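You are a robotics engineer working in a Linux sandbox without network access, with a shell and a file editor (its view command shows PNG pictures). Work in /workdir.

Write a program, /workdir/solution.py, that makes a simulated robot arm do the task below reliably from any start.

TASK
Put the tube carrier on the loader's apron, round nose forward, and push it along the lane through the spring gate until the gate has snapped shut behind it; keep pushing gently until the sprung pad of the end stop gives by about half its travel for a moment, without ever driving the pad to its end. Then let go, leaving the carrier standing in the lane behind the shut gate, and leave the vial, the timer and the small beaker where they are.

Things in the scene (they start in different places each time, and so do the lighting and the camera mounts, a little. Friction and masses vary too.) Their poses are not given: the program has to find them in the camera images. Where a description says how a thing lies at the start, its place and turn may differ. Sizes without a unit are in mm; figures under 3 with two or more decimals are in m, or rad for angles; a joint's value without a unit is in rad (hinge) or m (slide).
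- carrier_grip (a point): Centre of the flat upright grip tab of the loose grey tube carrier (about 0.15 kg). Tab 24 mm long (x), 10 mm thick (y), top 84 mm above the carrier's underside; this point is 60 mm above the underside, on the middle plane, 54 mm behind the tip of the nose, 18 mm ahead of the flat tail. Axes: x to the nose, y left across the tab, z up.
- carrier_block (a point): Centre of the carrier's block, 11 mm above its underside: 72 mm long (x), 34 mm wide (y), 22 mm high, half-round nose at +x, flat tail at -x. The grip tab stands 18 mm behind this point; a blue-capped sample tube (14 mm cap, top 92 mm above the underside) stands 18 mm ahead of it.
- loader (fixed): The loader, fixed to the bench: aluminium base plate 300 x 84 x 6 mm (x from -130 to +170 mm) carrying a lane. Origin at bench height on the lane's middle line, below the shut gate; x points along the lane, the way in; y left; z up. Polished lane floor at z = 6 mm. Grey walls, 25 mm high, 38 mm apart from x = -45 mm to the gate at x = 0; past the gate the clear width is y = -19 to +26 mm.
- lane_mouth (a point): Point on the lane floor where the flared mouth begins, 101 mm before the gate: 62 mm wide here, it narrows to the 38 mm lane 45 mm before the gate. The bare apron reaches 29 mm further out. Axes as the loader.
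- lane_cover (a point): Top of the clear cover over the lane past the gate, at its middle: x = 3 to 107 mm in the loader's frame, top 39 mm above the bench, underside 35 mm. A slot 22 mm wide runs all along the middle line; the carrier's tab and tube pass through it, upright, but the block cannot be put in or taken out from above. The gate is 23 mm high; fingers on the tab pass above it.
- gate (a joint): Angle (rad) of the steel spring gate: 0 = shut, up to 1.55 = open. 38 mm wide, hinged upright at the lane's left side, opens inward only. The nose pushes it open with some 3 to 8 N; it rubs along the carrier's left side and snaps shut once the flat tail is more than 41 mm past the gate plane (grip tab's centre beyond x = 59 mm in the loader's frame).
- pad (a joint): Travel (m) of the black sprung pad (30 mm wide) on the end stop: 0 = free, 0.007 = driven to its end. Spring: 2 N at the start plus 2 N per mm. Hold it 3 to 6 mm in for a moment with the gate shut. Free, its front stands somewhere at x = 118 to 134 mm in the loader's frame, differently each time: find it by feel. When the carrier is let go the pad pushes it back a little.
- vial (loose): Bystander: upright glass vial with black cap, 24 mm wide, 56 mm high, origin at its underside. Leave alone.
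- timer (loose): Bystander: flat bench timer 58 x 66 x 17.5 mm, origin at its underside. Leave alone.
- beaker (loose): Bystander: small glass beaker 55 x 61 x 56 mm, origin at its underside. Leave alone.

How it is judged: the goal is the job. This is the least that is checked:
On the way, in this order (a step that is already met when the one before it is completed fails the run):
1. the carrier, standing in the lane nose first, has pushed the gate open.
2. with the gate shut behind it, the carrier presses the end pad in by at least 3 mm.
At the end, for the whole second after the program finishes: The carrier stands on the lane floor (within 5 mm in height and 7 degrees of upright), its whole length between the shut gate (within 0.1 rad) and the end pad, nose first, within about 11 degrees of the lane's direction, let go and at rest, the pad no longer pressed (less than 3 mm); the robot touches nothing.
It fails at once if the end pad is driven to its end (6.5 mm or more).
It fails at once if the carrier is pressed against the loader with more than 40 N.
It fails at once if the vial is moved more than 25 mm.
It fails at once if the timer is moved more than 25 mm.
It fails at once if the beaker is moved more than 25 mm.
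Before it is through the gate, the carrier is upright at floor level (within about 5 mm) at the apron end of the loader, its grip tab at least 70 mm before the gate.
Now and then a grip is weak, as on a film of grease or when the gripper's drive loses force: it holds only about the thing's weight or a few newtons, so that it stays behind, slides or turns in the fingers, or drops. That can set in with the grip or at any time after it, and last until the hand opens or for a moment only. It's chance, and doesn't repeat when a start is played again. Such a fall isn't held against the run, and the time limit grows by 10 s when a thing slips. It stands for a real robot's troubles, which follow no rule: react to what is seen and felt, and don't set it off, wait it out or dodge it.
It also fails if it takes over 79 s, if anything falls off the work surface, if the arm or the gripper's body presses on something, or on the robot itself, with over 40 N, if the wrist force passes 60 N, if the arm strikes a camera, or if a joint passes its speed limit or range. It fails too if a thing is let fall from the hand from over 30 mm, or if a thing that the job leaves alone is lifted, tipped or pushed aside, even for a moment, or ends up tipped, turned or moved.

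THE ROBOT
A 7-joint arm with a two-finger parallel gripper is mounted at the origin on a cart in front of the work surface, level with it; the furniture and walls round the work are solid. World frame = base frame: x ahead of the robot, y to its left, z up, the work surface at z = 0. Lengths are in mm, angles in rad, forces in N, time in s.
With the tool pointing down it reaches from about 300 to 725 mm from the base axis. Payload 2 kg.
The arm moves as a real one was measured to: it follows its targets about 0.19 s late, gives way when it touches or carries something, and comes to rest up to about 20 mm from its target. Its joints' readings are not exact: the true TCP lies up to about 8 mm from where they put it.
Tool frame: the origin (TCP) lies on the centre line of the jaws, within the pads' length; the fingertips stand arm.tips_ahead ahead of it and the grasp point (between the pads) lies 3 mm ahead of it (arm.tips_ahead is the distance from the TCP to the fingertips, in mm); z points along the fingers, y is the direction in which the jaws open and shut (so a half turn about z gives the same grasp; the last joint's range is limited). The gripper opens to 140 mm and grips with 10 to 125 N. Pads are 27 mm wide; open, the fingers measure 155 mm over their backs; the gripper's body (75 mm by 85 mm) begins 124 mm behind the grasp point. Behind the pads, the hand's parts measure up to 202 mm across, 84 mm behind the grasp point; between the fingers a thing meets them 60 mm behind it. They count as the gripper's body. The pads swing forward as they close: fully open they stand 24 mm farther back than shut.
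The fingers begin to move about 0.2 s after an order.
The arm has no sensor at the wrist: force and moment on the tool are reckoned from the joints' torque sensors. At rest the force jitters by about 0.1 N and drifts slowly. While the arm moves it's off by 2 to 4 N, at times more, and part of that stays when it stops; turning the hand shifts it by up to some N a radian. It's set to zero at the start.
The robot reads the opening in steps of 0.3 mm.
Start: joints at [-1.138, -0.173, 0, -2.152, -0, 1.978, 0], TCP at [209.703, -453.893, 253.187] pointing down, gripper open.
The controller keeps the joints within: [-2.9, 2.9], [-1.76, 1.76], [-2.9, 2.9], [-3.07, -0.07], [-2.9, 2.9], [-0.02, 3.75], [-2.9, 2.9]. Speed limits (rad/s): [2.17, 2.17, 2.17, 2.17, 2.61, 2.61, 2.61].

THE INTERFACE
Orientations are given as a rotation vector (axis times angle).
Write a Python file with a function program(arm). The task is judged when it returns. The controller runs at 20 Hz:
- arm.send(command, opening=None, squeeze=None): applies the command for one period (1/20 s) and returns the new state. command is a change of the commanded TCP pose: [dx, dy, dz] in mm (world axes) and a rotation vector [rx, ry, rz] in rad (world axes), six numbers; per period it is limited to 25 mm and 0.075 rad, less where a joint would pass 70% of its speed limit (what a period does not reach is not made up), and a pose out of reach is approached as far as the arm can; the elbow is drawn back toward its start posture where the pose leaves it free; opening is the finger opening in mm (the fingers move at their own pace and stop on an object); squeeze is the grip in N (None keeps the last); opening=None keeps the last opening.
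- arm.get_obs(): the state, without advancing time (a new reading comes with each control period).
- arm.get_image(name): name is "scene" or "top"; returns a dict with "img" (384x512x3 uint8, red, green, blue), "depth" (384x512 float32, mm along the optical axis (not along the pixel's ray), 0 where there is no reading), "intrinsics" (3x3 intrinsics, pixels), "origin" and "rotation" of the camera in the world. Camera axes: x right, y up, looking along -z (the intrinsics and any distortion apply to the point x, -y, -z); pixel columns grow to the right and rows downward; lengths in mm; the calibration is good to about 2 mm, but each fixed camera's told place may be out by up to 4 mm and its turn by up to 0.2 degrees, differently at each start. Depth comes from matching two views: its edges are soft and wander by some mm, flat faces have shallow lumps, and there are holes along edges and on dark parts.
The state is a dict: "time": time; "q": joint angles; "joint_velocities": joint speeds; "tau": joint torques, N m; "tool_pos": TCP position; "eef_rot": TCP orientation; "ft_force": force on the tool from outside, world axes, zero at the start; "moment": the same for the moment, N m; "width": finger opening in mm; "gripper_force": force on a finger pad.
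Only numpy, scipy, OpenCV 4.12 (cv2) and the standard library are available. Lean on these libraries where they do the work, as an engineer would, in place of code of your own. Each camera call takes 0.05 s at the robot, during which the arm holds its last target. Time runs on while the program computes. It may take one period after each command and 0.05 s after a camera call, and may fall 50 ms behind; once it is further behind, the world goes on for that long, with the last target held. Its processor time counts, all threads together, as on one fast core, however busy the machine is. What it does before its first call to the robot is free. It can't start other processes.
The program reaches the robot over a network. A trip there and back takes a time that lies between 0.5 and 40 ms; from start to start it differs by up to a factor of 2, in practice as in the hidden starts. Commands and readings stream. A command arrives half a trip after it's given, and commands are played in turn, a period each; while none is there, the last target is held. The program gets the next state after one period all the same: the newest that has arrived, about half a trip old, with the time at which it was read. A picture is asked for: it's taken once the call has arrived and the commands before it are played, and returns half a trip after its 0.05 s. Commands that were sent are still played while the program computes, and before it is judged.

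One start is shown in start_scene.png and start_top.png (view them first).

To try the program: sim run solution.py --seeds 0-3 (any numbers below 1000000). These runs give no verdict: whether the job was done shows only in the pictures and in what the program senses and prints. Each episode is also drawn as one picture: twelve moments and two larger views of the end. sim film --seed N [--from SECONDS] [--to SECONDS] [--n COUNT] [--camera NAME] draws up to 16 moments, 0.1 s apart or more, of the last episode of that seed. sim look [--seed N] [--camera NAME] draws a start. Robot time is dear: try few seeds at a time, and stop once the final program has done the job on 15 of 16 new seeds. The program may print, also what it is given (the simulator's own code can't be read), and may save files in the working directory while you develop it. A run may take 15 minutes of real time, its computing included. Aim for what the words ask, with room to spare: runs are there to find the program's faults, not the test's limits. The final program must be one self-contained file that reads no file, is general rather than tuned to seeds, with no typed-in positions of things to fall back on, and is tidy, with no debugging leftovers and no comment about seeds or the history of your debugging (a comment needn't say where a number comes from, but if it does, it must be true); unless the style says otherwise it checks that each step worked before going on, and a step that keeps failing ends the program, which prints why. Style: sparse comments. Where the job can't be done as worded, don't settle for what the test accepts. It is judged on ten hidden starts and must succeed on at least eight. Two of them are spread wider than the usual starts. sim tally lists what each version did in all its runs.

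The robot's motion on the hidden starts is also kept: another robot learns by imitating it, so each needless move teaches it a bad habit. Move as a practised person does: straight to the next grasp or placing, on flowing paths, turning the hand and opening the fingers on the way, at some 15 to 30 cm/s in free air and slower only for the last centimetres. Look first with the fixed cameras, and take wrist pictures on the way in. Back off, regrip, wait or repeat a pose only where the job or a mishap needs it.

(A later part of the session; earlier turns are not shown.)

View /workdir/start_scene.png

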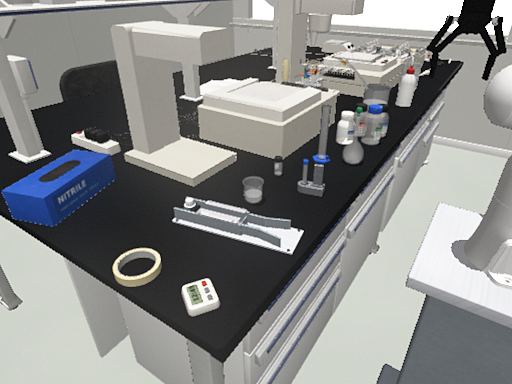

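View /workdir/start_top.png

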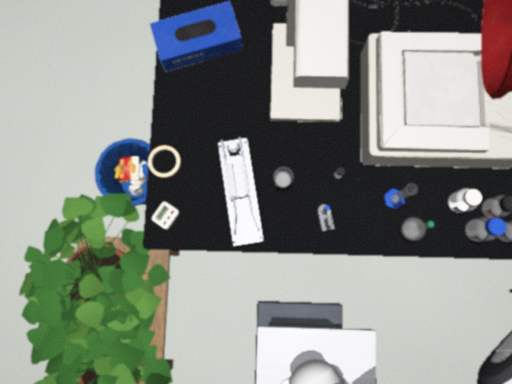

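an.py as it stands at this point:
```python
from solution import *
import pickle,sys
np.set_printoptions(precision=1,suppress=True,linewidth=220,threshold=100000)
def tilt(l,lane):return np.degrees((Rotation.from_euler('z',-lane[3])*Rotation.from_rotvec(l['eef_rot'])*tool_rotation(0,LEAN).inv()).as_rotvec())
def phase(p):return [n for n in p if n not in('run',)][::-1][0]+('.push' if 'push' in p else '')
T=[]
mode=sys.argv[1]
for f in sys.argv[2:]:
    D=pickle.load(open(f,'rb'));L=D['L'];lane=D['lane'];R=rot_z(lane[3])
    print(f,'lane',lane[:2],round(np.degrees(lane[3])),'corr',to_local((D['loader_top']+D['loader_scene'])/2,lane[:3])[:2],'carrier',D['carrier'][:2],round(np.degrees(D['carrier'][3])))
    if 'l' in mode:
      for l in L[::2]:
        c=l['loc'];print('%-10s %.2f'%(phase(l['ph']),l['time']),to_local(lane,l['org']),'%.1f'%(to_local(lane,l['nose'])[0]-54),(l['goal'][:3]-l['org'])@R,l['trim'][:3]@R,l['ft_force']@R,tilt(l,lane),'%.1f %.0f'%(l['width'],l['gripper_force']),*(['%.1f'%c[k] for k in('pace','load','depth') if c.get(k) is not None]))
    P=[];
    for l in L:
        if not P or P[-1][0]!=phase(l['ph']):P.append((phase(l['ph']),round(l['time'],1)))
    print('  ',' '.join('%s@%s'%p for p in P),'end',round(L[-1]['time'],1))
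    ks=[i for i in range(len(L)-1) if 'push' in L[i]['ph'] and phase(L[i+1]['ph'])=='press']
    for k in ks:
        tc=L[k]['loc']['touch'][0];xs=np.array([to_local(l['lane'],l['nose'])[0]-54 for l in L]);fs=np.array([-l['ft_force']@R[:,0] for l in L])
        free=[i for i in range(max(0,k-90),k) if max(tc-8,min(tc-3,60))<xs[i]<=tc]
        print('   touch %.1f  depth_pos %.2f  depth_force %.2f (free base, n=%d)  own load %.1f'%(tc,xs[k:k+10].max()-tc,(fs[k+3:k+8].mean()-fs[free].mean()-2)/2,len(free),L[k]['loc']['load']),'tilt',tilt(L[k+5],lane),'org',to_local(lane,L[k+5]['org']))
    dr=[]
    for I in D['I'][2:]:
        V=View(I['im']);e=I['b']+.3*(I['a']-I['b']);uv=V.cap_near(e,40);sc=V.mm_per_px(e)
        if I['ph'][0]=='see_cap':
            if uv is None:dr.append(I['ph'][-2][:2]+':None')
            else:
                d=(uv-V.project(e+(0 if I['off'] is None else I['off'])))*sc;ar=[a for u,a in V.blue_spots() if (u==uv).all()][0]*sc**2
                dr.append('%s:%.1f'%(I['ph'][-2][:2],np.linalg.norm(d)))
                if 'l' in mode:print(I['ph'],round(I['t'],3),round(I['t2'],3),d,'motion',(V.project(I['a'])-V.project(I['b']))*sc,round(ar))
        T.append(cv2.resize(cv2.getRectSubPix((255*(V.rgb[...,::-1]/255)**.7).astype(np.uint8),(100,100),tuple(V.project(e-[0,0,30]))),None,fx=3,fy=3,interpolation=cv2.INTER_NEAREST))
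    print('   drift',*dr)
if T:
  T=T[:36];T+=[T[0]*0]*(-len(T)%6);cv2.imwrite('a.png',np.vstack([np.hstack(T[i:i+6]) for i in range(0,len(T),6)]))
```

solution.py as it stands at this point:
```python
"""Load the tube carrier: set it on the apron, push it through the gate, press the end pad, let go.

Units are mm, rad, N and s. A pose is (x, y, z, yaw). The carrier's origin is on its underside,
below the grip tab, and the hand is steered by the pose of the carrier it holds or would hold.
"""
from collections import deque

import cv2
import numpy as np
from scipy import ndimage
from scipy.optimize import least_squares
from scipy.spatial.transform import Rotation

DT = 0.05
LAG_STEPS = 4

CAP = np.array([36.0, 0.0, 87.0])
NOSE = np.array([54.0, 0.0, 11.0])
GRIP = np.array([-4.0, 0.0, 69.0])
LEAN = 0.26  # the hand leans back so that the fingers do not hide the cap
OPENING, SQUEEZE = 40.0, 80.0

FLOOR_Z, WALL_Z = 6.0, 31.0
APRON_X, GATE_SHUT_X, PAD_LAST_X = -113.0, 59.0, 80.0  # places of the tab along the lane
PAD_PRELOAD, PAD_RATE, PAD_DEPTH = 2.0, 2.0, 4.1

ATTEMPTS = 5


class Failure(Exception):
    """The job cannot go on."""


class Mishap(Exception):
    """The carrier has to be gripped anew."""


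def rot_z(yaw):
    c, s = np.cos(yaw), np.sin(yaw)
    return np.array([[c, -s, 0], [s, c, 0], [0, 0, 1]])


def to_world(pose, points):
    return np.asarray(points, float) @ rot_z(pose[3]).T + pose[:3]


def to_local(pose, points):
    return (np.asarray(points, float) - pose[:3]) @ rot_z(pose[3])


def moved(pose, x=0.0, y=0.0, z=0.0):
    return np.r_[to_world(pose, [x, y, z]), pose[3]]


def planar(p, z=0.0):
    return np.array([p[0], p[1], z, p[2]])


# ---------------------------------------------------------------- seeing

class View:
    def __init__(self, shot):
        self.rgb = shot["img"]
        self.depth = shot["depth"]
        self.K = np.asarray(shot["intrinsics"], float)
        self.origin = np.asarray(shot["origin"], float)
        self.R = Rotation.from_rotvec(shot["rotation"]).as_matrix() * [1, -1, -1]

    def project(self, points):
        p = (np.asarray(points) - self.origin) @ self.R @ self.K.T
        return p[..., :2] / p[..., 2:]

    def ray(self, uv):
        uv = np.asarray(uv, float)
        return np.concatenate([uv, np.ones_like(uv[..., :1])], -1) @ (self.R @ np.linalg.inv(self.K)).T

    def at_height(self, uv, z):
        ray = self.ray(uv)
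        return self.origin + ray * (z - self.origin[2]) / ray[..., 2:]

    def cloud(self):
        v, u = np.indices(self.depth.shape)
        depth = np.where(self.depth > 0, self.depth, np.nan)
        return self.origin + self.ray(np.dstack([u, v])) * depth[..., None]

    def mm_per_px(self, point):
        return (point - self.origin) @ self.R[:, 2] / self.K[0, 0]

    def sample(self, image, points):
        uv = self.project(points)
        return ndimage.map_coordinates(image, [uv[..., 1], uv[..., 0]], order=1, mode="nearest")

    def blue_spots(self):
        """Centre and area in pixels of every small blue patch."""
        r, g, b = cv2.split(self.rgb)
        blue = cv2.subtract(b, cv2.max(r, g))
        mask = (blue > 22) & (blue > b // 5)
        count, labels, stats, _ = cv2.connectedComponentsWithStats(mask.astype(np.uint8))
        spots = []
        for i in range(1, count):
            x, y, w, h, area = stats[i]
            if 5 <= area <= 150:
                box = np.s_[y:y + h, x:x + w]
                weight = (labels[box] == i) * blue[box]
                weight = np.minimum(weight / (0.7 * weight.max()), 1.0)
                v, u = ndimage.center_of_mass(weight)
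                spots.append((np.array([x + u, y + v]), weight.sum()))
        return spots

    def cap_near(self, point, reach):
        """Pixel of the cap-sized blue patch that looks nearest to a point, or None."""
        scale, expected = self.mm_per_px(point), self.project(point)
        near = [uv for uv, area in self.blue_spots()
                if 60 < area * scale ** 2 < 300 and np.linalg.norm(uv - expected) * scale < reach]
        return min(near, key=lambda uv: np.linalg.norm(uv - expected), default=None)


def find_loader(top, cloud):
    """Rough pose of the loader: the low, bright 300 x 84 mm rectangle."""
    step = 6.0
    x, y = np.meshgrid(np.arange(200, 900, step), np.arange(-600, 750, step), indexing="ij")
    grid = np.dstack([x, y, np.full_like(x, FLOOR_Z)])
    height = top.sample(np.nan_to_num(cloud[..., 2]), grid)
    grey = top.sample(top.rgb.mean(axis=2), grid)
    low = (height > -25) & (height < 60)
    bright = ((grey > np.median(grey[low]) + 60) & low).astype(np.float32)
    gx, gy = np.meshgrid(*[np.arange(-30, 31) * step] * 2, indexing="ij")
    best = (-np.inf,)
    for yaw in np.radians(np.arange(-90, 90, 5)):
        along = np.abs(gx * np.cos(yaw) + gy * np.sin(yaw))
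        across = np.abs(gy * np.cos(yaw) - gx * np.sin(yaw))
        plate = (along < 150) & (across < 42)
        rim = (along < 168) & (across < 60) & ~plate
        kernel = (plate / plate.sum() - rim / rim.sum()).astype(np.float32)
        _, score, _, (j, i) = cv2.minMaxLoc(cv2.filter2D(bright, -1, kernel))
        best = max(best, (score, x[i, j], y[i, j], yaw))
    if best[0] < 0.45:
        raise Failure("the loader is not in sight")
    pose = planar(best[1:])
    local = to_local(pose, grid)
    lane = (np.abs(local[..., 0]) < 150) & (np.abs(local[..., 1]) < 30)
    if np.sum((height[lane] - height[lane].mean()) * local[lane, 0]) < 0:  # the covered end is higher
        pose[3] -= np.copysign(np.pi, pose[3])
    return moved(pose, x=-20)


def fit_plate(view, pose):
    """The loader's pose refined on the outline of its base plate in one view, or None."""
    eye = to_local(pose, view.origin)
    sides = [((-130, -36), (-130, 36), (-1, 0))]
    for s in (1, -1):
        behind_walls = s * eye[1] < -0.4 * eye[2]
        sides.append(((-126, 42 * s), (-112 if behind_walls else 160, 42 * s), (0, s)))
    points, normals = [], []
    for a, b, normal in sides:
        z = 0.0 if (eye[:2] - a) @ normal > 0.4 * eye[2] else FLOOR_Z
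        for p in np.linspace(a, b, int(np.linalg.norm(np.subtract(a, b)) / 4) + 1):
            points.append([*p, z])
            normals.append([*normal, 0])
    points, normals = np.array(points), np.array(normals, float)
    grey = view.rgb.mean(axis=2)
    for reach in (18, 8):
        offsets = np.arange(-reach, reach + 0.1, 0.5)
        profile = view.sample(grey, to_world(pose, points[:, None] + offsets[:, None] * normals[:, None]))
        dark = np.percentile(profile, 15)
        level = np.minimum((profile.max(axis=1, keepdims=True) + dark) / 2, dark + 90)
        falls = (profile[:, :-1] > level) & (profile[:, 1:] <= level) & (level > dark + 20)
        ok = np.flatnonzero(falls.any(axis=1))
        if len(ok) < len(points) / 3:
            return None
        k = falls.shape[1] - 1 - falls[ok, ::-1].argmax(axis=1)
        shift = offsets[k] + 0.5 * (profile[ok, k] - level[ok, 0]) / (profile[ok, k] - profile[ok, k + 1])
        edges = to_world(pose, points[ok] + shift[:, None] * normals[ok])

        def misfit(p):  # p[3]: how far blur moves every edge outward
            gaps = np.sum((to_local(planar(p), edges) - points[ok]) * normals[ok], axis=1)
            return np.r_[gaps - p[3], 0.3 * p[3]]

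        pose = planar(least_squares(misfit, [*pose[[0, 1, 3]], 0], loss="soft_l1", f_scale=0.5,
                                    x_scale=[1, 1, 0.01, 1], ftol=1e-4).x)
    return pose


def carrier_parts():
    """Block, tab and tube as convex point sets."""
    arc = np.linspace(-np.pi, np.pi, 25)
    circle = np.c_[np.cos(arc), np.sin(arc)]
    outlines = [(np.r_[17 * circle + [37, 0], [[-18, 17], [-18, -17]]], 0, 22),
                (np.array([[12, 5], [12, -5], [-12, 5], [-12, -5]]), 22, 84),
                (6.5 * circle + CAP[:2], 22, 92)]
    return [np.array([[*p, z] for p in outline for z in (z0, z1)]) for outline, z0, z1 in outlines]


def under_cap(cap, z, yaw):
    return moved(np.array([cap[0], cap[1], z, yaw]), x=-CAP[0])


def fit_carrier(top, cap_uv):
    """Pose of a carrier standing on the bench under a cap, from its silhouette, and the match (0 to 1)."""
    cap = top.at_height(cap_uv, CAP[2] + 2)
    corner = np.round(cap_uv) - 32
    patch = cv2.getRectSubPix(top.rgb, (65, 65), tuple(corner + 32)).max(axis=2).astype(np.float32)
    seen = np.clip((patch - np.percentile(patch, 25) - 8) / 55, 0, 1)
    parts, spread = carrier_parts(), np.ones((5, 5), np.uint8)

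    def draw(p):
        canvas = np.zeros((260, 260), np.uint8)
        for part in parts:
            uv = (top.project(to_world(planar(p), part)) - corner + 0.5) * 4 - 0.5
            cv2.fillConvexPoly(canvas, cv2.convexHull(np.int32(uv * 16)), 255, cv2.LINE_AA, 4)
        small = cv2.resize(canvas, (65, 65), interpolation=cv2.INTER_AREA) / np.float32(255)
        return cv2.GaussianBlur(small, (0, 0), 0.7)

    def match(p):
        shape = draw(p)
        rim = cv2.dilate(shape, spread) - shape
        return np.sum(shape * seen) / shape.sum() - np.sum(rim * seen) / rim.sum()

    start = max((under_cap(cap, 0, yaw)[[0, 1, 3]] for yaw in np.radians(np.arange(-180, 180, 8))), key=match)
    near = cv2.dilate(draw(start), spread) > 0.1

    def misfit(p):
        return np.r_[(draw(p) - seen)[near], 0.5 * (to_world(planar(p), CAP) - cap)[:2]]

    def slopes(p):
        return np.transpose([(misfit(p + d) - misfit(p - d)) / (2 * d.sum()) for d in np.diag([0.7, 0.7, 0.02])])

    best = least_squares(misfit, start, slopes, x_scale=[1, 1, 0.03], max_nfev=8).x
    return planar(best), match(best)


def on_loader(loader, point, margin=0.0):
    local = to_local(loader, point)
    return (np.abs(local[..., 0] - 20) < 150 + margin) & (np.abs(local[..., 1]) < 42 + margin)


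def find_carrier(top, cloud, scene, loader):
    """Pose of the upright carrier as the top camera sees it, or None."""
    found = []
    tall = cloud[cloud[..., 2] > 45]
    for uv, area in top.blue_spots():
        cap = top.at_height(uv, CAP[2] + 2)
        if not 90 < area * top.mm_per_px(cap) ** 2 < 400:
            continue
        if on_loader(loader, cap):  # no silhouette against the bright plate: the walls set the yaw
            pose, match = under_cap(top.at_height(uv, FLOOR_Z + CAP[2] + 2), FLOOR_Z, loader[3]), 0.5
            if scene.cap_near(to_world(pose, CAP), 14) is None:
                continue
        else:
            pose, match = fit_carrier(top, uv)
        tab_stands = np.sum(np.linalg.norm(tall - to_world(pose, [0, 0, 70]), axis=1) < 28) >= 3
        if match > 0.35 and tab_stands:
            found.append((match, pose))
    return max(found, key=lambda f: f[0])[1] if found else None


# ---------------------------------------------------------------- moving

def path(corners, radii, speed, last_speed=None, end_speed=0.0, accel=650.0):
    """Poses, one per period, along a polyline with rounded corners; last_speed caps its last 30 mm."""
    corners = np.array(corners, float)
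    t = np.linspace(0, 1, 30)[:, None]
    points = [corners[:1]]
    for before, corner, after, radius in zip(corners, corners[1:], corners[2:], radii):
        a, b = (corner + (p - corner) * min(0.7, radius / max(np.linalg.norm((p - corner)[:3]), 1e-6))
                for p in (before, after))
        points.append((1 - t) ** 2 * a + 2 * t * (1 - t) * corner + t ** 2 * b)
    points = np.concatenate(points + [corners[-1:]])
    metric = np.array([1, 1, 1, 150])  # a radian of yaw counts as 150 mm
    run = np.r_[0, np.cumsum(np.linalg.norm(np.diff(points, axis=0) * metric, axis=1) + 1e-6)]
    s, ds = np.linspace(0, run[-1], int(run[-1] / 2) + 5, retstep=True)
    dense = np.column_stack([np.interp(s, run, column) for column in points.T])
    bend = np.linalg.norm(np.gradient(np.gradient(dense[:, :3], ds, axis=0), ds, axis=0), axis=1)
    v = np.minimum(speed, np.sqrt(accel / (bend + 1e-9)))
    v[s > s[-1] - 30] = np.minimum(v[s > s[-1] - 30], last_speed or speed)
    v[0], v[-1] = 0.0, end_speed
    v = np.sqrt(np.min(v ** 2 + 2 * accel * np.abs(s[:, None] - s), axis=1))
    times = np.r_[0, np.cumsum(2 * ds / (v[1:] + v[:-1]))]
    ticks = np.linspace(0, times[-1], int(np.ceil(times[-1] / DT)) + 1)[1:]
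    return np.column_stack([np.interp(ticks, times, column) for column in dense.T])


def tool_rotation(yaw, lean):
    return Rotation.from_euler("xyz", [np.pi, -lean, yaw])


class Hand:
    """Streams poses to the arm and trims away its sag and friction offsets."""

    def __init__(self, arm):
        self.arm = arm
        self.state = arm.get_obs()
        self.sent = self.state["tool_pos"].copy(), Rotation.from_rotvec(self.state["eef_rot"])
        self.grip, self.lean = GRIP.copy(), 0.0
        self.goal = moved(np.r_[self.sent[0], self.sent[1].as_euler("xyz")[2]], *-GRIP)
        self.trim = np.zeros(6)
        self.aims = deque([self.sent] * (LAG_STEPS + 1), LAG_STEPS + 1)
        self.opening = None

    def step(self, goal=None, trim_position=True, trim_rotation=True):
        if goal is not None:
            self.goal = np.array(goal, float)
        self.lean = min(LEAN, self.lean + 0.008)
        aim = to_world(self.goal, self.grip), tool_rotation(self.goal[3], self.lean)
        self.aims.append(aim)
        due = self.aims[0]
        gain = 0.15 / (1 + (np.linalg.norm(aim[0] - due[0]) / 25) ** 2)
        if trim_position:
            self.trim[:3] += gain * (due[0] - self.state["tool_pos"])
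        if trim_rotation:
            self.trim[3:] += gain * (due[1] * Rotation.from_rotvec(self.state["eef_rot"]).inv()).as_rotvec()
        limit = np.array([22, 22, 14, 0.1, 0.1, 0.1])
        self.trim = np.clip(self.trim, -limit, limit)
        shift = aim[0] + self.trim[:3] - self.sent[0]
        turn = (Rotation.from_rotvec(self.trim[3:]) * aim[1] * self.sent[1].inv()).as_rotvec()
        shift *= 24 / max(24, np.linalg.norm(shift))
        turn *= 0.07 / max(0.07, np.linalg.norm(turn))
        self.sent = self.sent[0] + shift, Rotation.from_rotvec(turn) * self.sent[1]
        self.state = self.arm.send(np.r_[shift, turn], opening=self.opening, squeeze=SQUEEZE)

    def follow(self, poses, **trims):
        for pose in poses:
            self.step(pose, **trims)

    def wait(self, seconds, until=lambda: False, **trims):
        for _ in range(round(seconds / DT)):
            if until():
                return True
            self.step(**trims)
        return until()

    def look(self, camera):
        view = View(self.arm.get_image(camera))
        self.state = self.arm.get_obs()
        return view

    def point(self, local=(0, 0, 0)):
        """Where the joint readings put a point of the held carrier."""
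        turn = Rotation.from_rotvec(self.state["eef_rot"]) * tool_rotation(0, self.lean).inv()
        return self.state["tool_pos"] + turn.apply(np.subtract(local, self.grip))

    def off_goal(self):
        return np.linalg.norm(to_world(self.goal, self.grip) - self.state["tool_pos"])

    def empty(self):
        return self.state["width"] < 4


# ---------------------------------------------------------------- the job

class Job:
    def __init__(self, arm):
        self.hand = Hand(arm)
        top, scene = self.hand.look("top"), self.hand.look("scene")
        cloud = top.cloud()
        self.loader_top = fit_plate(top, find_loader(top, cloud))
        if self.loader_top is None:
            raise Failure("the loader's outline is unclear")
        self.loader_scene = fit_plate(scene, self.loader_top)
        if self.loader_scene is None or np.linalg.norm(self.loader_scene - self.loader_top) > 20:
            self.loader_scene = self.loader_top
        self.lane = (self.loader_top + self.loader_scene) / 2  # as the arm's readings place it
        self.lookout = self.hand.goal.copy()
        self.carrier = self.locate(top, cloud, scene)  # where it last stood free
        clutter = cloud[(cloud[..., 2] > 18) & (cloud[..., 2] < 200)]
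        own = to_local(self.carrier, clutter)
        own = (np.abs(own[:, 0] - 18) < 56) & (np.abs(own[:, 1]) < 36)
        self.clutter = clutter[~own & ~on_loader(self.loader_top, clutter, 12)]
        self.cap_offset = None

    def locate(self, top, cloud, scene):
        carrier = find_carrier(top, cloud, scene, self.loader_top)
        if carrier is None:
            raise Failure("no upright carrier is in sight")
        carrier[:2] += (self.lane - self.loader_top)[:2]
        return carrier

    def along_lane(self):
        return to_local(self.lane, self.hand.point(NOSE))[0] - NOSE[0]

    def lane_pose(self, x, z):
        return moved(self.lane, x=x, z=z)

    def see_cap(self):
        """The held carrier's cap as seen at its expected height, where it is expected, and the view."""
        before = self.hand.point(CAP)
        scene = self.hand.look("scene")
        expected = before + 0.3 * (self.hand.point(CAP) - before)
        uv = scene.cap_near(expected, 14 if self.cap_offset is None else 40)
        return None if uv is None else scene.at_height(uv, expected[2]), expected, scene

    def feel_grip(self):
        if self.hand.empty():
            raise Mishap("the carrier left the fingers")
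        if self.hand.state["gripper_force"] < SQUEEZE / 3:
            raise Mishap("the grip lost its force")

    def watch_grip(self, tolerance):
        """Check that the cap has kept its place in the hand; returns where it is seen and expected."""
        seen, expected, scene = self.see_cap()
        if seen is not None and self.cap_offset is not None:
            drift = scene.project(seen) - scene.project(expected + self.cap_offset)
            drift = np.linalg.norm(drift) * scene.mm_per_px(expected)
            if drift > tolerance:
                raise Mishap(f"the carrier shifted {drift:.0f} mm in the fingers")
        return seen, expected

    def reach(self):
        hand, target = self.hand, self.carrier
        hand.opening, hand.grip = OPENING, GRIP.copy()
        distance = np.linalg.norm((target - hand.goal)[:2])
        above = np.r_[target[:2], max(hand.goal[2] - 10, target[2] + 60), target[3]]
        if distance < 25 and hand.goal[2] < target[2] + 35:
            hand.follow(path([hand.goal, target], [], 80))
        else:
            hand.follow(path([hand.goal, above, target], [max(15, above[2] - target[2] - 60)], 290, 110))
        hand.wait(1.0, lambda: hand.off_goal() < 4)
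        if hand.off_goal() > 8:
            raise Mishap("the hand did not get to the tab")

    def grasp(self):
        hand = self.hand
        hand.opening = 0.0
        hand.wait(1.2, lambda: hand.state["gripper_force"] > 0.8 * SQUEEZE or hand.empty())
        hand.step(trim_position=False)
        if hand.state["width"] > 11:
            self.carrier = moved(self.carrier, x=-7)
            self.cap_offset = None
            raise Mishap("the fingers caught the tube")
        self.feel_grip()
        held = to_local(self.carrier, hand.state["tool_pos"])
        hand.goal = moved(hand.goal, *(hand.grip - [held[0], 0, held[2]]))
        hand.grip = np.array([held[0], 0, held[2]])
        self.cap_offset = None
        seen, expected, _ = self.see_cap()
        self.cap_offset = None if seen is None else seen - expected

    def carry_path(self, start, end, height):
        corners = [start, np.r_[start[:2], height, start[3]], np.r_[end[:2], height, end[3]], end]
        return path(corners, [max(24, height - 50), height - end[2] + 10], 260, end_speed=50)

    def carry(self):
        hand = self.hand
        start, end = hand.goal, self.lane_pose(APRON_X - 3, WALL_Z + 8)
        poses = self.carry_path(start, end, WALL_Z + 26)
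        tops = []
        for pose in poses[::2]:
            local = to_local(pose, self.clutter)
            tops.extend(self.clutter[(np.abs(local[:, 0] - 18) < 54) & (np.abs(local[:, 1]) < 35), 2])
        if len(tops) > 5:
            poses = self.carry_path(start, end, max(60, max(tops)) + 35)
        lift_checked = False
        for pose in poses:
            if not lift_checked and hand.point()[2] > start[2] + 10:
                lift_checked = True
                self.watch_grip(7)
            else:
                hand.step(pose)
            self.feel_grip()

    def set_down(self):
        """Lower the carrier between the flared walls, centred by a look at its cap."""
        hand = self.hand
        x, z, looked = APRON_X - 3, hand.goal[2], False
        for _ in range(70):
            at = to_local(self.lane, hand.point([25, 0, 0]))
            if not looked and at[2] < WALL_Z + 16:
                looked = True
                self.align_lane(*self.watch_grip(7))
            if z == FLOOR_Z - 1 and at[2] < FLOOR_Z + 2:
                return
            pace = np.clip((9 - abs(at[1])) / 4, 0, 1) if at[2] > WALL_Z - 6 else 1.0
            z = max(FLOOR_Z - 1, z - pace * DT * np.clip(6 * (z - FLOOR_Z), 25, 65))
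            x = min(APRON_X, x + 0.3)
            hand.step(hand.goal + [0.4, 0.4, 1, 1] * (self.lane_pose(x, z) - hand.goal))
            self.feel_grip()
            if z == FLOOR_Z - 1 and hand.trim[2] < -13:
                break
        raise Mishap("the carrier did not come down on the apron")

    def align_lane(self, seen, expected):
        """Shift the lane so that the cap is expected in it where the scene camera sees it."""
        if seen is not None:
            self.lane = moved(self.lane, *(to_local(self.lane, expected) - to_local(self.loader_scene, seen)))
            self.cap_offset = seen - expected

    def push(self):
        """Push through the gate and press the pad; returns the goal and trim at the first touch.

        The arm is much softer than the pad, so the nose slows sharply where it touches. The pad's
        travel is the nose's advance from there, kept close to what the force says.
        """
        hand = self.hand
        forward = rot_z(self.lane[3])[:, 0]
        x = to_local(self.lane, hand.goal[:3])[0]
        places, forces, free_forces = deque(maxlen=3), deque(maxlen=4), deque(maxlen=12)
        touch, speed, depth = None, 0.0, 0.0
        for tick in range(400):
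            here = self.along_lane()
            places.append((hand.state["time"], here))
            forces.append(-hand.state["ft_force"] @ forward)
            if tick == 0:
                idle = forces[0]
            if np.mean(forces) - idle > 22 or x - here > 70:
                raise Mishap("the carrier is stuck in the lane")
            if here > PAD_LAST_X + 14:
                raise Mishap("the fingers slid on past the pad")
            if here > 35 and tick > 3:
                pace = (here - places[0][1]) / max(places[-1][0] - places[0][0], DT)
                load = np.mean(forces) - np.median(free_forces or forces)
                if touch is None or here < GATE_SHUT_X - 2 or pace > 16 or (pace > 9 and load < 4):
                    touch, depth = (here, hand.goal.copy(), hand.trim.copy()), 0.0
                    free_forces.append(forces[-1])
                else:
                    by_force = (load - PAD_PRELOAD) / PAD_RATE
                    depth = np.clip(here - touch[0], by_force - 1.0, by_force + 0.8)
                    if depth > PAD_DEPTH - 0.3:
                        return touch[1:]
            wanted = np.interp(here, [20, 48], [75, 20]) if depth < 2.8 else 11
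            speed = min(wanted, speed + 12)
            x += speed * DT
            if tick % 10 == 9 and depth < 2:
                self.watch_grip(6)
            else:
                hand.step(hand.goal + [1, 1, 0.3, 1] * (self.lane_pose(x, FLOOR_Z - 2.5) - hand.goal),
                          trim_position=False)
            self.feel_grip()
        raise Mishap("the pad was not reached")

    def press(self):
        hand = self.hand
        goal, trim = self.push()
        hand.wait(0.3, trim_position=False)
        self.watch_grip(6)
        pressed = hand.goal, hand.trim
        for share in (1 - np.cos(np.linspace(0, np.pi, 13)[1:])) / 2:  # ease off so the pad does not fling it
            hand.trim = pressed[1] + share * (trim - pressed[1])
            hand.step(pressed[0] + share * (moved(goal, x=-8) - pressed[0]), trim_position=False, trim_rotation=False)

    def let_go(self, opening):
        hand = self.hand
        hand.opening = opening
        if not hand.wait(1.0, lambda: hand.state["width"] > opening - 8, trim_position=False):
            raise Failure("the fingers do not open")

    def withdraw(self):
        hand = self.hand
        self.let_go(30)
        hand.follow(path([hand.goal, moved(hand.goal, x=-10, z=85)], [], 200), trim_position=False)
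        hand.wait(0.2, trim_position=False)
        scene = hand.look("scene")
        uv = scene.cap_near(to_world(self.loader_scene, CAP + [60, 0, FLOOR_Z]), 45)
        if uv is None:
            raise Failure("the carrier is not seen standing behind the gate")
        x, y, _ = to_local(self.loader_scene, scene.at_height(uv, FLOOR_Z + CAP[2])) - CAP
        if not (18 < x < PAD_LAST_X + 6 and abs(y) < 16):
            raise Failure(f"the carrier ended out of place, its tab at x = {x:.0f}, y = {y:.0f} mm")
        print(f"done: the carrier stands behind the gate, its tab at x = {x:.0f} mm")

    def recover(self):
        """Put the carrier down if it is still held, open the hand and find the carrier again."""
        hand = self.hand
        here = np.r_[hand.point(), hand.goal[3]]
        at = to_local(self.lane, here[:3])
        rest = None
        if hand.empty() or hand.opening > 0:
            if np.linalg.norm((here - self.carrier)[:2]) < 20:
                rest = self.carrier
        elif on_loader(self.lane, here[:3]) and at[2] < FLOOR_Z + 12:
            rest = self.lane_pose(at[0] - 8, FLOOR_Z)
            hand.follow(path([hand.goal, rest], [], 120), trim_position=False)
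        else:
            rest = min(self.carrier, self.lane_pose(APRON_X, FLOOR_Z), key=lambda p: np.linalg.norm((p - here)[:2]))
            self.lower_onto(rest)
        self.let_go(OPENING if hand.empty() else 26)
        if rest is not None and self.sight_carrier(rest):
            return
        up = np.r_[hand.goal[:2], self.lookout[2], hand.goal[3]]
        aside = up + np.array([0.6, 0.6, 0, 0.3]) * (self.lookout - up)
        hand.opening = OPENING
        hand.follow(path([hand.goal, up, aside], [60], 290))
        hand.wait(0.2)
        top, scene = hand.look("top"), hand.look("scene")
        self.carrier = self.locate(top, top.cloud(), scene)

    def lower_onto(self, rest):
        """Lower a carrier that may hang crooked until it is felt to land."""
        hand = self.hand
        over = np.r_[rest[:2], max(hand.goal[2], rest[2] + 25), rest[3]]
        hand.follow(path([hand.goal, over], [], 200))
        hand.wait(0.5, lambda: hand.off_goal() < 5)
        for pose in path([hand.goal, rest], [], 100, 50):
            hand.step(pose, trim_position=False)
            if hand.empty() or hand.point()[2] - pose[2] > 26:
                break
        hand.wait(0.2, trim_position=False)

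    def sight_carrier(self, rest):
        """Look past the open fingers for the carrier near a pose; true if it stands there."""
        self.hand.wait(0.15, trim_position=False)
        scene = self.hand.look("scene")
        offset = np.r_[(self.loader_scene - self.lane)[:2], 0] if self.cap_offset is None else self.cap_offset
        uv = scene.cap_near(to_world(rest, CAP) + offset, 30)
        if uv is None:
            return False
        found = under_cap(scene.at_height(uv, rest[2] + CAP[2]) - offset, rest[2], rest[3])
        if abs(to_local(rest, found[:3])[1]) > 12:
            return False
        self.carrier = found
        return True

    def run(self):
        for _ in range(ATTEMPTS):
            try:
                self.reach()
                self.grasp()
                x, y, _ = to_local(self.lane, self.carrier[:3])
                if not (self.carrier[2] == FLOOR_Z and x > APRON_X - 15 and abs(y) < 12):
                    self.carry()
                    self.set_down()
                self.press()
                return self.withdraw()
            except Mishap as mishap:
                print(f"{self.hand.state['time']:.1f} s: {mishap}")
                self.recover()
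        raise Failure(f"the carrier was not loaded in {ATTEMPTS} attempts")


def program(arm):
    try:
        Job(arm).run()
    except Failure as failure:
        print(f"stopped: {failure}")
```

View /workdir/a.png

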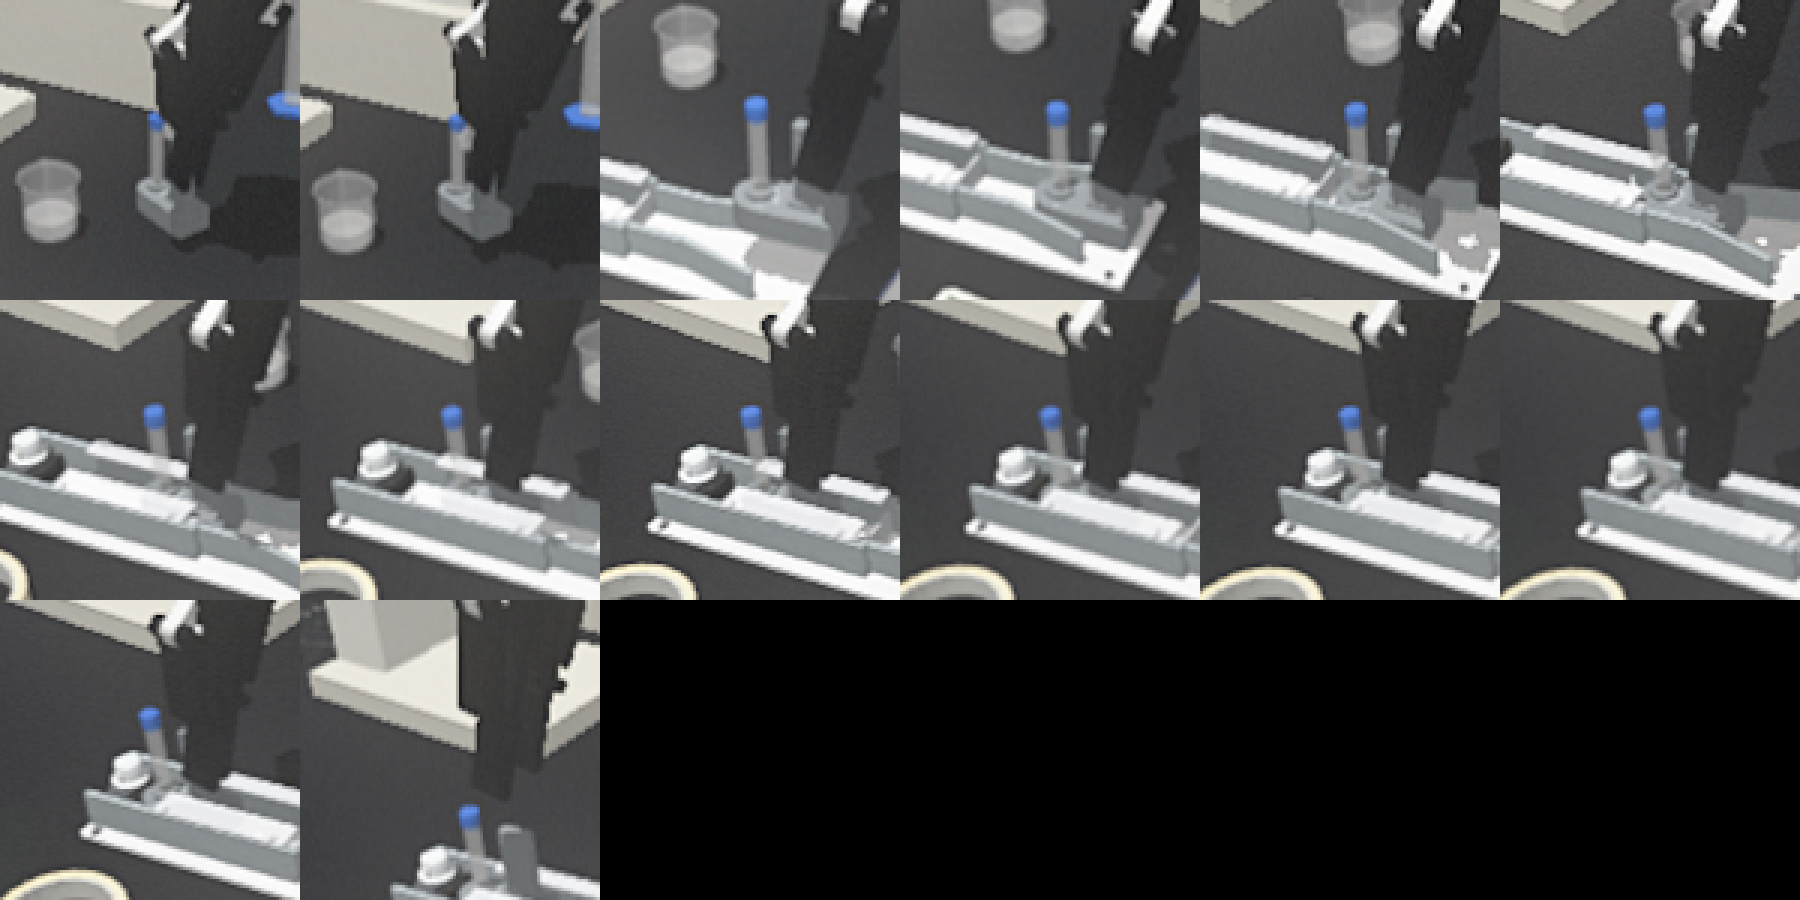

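```bash
cd /workdir; python3 - <<'E'
s=open('solution.py').read()
def R(a,b):
    global s
    assert s.count(a)==1,a
    s=s.replace(a,b)
R("LAG_STEPS = 4","LAG_STEPS = 5")
R("np.linalg.norm(aim[0] - due[0]) / 25)","np.linalg.norm(aim[0] - due[0]) / 28)")
R('''        self.state = self.arm.get_obs()
        return view
''','''        self.state = self.arm.get_obs()
        self.aims.append(self.aims[-1])
        return view

    def halt(self):
        self.goal = np.r_[self.point(), self.goal[3]]
''')
R('''        before = self.hand.point(CAP)
        scene = self.hand.look("scene")
        expected = before + 0.3 * (self.hand.point(CAP) - before)
''','''        hand = self.hand
        asked, before = hand.state["time"], hand.point(CAP)
        scene = hand.look("scene")
        delay = 1 - DT / max(DT, hand.state["time"] - asked)
        expected = before + delay * (hand.point(CAP) - before)
''')
R('''        travel is the nose's advance from there, kept close to what the force says.''','''        travel is judged from the nose's advance since then and from the rise in force.''')
R("deque(maxlen=12)","deque(maxlen=18)")
R('''                    depth = np.clip(here - touch[0], by_force - 1.0, by_force + 0.8)
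                    if depth > PAD_DEPTH - 0.3:''','''                    by_travel = (here - touch[0]) / (1 + GRIP_GIVE * PAD_RATE)
                    depth = by_force + np.clip(0.6 * (by_travel - by_force), -1.0, 0.8)
                    if depth > PAD_DEPTH - 0.2:''')
R("OPENING, SQUEEZE = 40.0, 80.0\n","OPENING, SQUEEZE = 40.0, 80.0\nGRIP_GIVE = 0.06  # mm per N that the nose yields in the fingers\n")
R("wanted = np.interp(here, [20, 48], [75, 20]) if depth < 2.8 else 11","wanted = min(np.interp(here, [20, 48], [75, 20]), 20 if depth > 0 else 75) if depth < 3.2 else 14")
R("wanted = min(np.interp(here, [20, 48], [75, 20]), 20 if depth > 0 else 75) if depth < 3.2 else 14","wanted = np.interp(here, [20, 48], [75, 20]) * np.interp(depth, [1.0, 1.5, 2.8, 3.5], [1, 1.4, 1.4, 0.75])")
R("moved(goal, x=-8)","moved(goal, x=-8, z=4)")
R('''        over = np.r_[rest[:2], max(hand.goal[2], rest[2] + 25), rest[3]]
        hand.follow(path([hand.goal, over], [], 200))
        hand.wait(0.5, lambda: hand.off_goal() < 5)
        for pose in path([hand.goal, rest], [], 100, 50):
            hand.step(pose, trim_position=False)
            if hand.empty() or hand.point()[2] - pose[2] > 26:
                break
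        hand.wait(0.2, trim_position=False)
''','''        if np.linalg.norm((rest - hand.goal)[:2]) > 15:
            hand.follow(path([hand.goal, np.r_[rest[:2], hand.goal[2], rest[3]]], [], 200))
        hand.wait(0.3)
        lifts = [hand.state["ft_force"][2]]
        for pose in path([hand.goal, moved(rest, z=-3)], [], 45):
            hand.step(pose, trim_position=False)
            lifts.append(hand.state["ft_force"][2])
            if hand.empty() or np.mean(lifts[-2:]) > np.median(lifts) + 7:
                hand.goal[2] = hand.point()[2]
                break
        hand.wait(0.2, trim_position=False)
''')
R('''        here = np.r_[hand.point(), hand.goal[3]]
        at =''','''        if hand.opening == 0:
            hand.halt()
        here = np.r_[hand.point(), hand.goal[3]]
        at =''')
open('solution.py','w').write(s)
s=open('an.py').read()
R("e=I['b']+.3*(I['a']-I['b'])","e=I['b']+(1-.05/max(.05,I['t2']-I['t']))*(I['a']-I['b'])")
R("'tilt',tilt(L[k+5],lane)","'rise %.2f'%(L[k+5]['nose'][2]-L[free[-1]]['nose'][2]),'tilt',tilt(L[k+5],lane)")
R("    dr=[]\n","""    rz=[l['org'][2] for l in L if phase(l['ph']) in('reach','grasp')];g=[l for l in L if phase(l['ph'])=='grasp'][0]
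    sd=[to_local(lane,l['org']) for l in L if phase(l['ph'])=='set_down' and l['org'][2]<33]
    print('   minz %.1f'%min(rz),'grasp err',g['goal'][:3]-g['org'],'width',[l for l in L if phase(l['ph'])=='grasp'][-1]['width'],'enter',sd[:1],'lag %.3f'%np.mean([I['t2']-I['t'] for I in D['I'][2:]]))
    dr=[]
""")
open('an.py','w').write(s)
E
cat > go.sh <<'E'
cat solution.py harness.py $2 > dev.py && sim run dev.py --seeds $1 | tee out.txt | grep -v drawn; python3 an.py s $(grep -o '/workdir/data/r.*pkl' out.txt)
E
sh go.sh 1-8
```

```text
seed 1: ran (14.86 s, 0.31 s of it while the program computed)
  peaks (forces smoothed over 0.04 s; joint_speed as a share of its limit): {'wrist_N': 16.48, 'joint_speed': 0.28}
  printed:
    done: the carrier stands behind the gate, its tab at x = 68 mm
    /workdir/data/r1799218457574.pkl
seed 2: ran (15.33 s, 0.38 s of it while the program computed)
  peaks (forces smoothed over 0.04 s; joint_speed as a share of its limit): {'wrist_N': 15.74, 'joint_speed': 0.29}
  printed:
    done: the carrier stands behind the gate, its tab at x = 72 mm
    /workdir/data/r1799218471451.pkl
seed 3: ran (14.52 s, 0.28 s of it while the program computed)
  peaks (forces smoothed over 0.04 s; joint_speed as a share of its limit): {'wrist_N': 15.17, 'joint_speed': 0.27}
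  printed:
    done: the carrier stands behind the gate, its tab at x = 68 mm
    /workdir/data/r1799218454203.pkl
seed 4: ran (15.28 s, 0.43 s of it while the program computed)
  peaks (forces smoothed over 0.04 s; joint_speed as a share of its limit): {'wrist_N': 16.19, 'joint_speed': 0.29}
  printed:
    done: the carrier stands behind the gate, its tab at x = 76 mm
    /workdir/data/r1799218459089.pkl
seed 5: ran (15.02 s, 0.31 s of it while the program computed)
  peaks (forces smoothed over 0.04 s; joint_speed as a share of its limit): {'wrist_N': 17.76, 'joint_speed': 0.29}
  printed:
    done: the carrier stands behind the gate, its tab at x = 68 mm
    /workdir/data/r1799218500056.pkl
seed 6: ran (25.02 s, 0.25 s of it while the program computed)
  peaks (forces smoothed over 0.04 s; joint_speed as a share of its limit): {'wrist_N': 15.13, 'joint_speed': 0.36}
  printed:
    8.1 s: the carrier did not come down on the apron
    12.9 s: the carrier did not come down on the apron
    done: the carrier stands behind the gate, its tab at x = 82 mm
    /workdir/data/r1799218550227.pkl
seed 7: ran (15.08 s, 0.23 s of it while the program computed)
  peaks (forces smoothed over 0.04 s; joint_speed as a share of its limit): {'wrist_N': 16.5, 'joint_speed': 0.29}
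  printed:
    done: the carrier stands behind the gate, its tab at x = 71 mm
    /workdir/data/r1799218512973.pkl
seed 8: ran (15.13 s, 0.23 s of it while the program computed)
  peaks (forces smoothed over 0.04 s; joint_speed as a share of its limit): {'wrist_N': 14.88, 'joint_speed': 0.32}
  printed:
    done: the carrier stands behind the gate, its tab at x = 80 mm
    /workdir/data/r1799218540319.pkl
8 run
/workdir/data/r1799218457574.pkl lane [512.8 282.2] 33 corr [-0.5 -7.2] carrier [494.2   0.2] 15
   reach@0.5 grasp@3.8 carry@4.2 set_down@6.0 press.push@6.8 press@11.4 withdraw@12.3 end 13.5
   touch 71.1  depth_pos 5.36  depth_force 4.04 (free base, n=6)  own load 7.9 rise 0.61 tilt [-0.2  1.   0.1] org [76.2  0.9  8.8]
   minz 0.0 grasp err [ 0.7 -0.3 -0.7] width 7.3999999999999995 enter [array([-122.8,    6.2,   32.2])] lag 0.053
   drift gr:4.5 ca:1.7 se:2.5 pr:1.4 pr:0.8 pr:1.5 pr:1.3 pr:1.7 pr:1.8 pr:1.8 pr:2.0 pr:2.3
/workdir/data/r1799218471451.pkl lane [501.  249.2] 11 corr [-0.9 -4.3] carrier [530.   8.] -13
   reach@0.4 grasp@3.7 carry@4.2 set_down@6.3 press.push@7.1 press@11.7 withdraw@12.7 end 13.9
   touch 75.4  depth_pos 4.63  depth_force 4.55 (free base, n=9)  own load 9.5 rise 0.46 tilt [-0.2  0.8 -0. ] org [79.9 -1.2  8. ]
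   minz -0.5 grasp err [ 0.9  1.2 -0.3] width 7.3999999999999995 enter [array([-122.1,    2.8,   32.4])] lag 0.054
   drift gr:6.9 ca:0.7 se:4.1 pr:0.6 pr:0.7 pr:1.8 pr:1.8 pr:2.3 pr:1.9 pr:1.8 pr:2.0 pr:2.6
/workdir/data/r1799218454203.pkl lane [520.5 170.2] 24 corr [-0.1  0.5] carrier [522.1   6.9] 13
   reach@0.4 grasp@3.8 carry@4.2 set_down@5.9 press.push@6.7 press@11.0 withdraw@12.0 end 13.2
   touch 68.4  depth_pos 4.80  depth_force 4.66 (free base, n=6)  own load 9.5 rise 0.44 tilt [-0.1  0.8  0. ] org [73.1  2.4  8.1]
   minz 0.3 grasp err [ 0.3 -0.5 -0.8] width 7.3999999999999995 enter [array([-124.7,   -3.5,   32.5])] lag 0.053
   drift gr:2.0 ca:0.8 se:1.5 pr:0.7 pr:0.8 pr:0.3 pr:0.5 pr:0.6 pr:1.0 pr:1.1 pr:1.7
/workdir/data/r1799218459089.pkl lane [515.7 212.6] 11 corr [-3.5  1.5] carrier [ 452.8 -116.6] 10
   reach@0.5 grasp@3.4 carry@3.9 set_down@5.9 press.push@7.0 press@11.7 withdraw@12.7 end 13.9
   touch 78.3  depth_pos 4.39  depth_force 4.07 (free base, n=8)  own load 10.3 rise 0.45 tilt [-0.2  0.8 -0. ] org [82.5  2.7  8.5]
   minz -0.9 grasp err [ 2.8 -0.7 -0.2] width 7.103999999999999 enter [array([-115.4,   -2.9,   32.3])] lag 0.053
   drift gr:5.7 ca:0.9 se:2.1 pr:0.5 pr:1.7 pr:1.2 pr:0.8 pr:1.6 pr:1.9 pr:2.3 pr:2.8 pr:2.8
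/workdir/data/r1799218500056.pkl lane [525.8 271.8] 16 corr [-2.  -0.4] carrier [ 477.  -120.4] -7
   reach@0.4 grasp@3.3 carry@3.7 set_down@6.0 press.push@7.0 press@11.4 withdraw@12.4 end 13.6
   touch 68.8  depth_pos 5.25  depth_force 4.61 (free base, n=7)  own load 8.2 rise 0.53 tilt [-0.2  0.9 -0. ] org [73.8  2.4  8.6]
   minz -0.7 grasp err [ 2.3 -0.7 -0.3] width 7.3999999999999995 enter [array([-117.1,   -3.1,   31.4])] lag 0.054
   drift gr:5.4 ca:0.9 se:2.6 pr:1.0 pr:0.9 pr:0.3 pr:0.9 pr:1.3 pr:1.7 pr:1.7 pr:1.8 pr:2.0
/workdir/data/r1799218550227.pkl lane [503.  211.3] 18 corr [1.6 1.7] carrier [398.1 165.5] 18
   reach@0.4 grasp@3.5 carry@4.0 set_down@6.1 recover@8.1 reach@8.9 grasp@9.6 carry@10.0 set_down@10.9 recover@13.0 reach@13.7 grasp@14.4 carry@14.8 set_down@15.7 press.push@16.5 press@21.5 withdraw@22.5 end 23.7
   touch 82.8  depth_pos 4.32  depth_force 4.71 (free base, n=8)  own load 10.0 rise 0.36 tilt [-0.   0.9 -0.4] org [86.9  3.9  8.2]
   minz -5.8 grasp err [ 1.3 -0.1 -1.2] width 7.3999999999999995 enter [array([-122.5,   -8.2,   32.7])] lag 0.053
   drift gr:1.7 ca:1.9 se:3.0 gr:1.7 ca:3.2 se:2.6 gr:2.7 ca:0.8 se:0.8 pr:0.7 pr:0.2 pr:0.5 pr:0.5 pr:1.1 pr:1.5 pr:1.5 pr:1.7 pr:1.8 pr:2.0
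/workdir/data/r1799218512973.pkl lane [523.1 281.2] 14 corr [-1.4 -1.6] carrier [489.5 -53.9] -4
   reach@0.4 grasp@3.5 carry@3.9 set_down@6.0 press.push@7.0 press@11.6 withdraw@12.5 end 13.7
   touch 72.8  depth_pos 5.08  depth_force 4.00 (free base, n=8)  own load 8.1 rise 0.60 tilt [-0.2  0.9 -0. ] org [77.7  3.2  8.5]
   minz -0.7 grasp err [ 1.8 -0.3 -0.3] width 7.3999999999999995 enter [array([-117.9,   -2.6,   31.1])] lag 0.053
   drift gr:2.8 ca:1.4 se:1.7 pr:0.8 pr:0.5 pr:0.6 pr:1.3 pr:1.3 pr:1.1 pr:1.2 pr:1.6 pr:2.1
/workdir/data/r1799218540319.pkl lane [502.7 287.7] 29 corr [0.5 0.3] carrier [448.4  -4.5] -5
   reach@0.4 grasp@3.5 carry@4.1 set_down@5.9 press.push@6.7 press@11.6 withdraw@12.6 end 13.8
   touch 79.3  depth_pos 4.80  depth_force 3.71 (free base, n=8)  own load 9.5 rise 0.53 tilt [ 0.   0.9 -0.5] org [83.9  1.6  8.3]
   minz -2.5 grasp err [ 2.1 -1.   0.9] width 7.696 enter [array([-121.3,    1.1,   31.5])] lag 0.061
   drift gr:2.7 ca:1.2 se:2.1 pr:0.2 pr:0.1 pr:0.4 pr:0.5 pr:1.1 pr:1.9 pr:2.0 pr:2.0 pr:2.2
```

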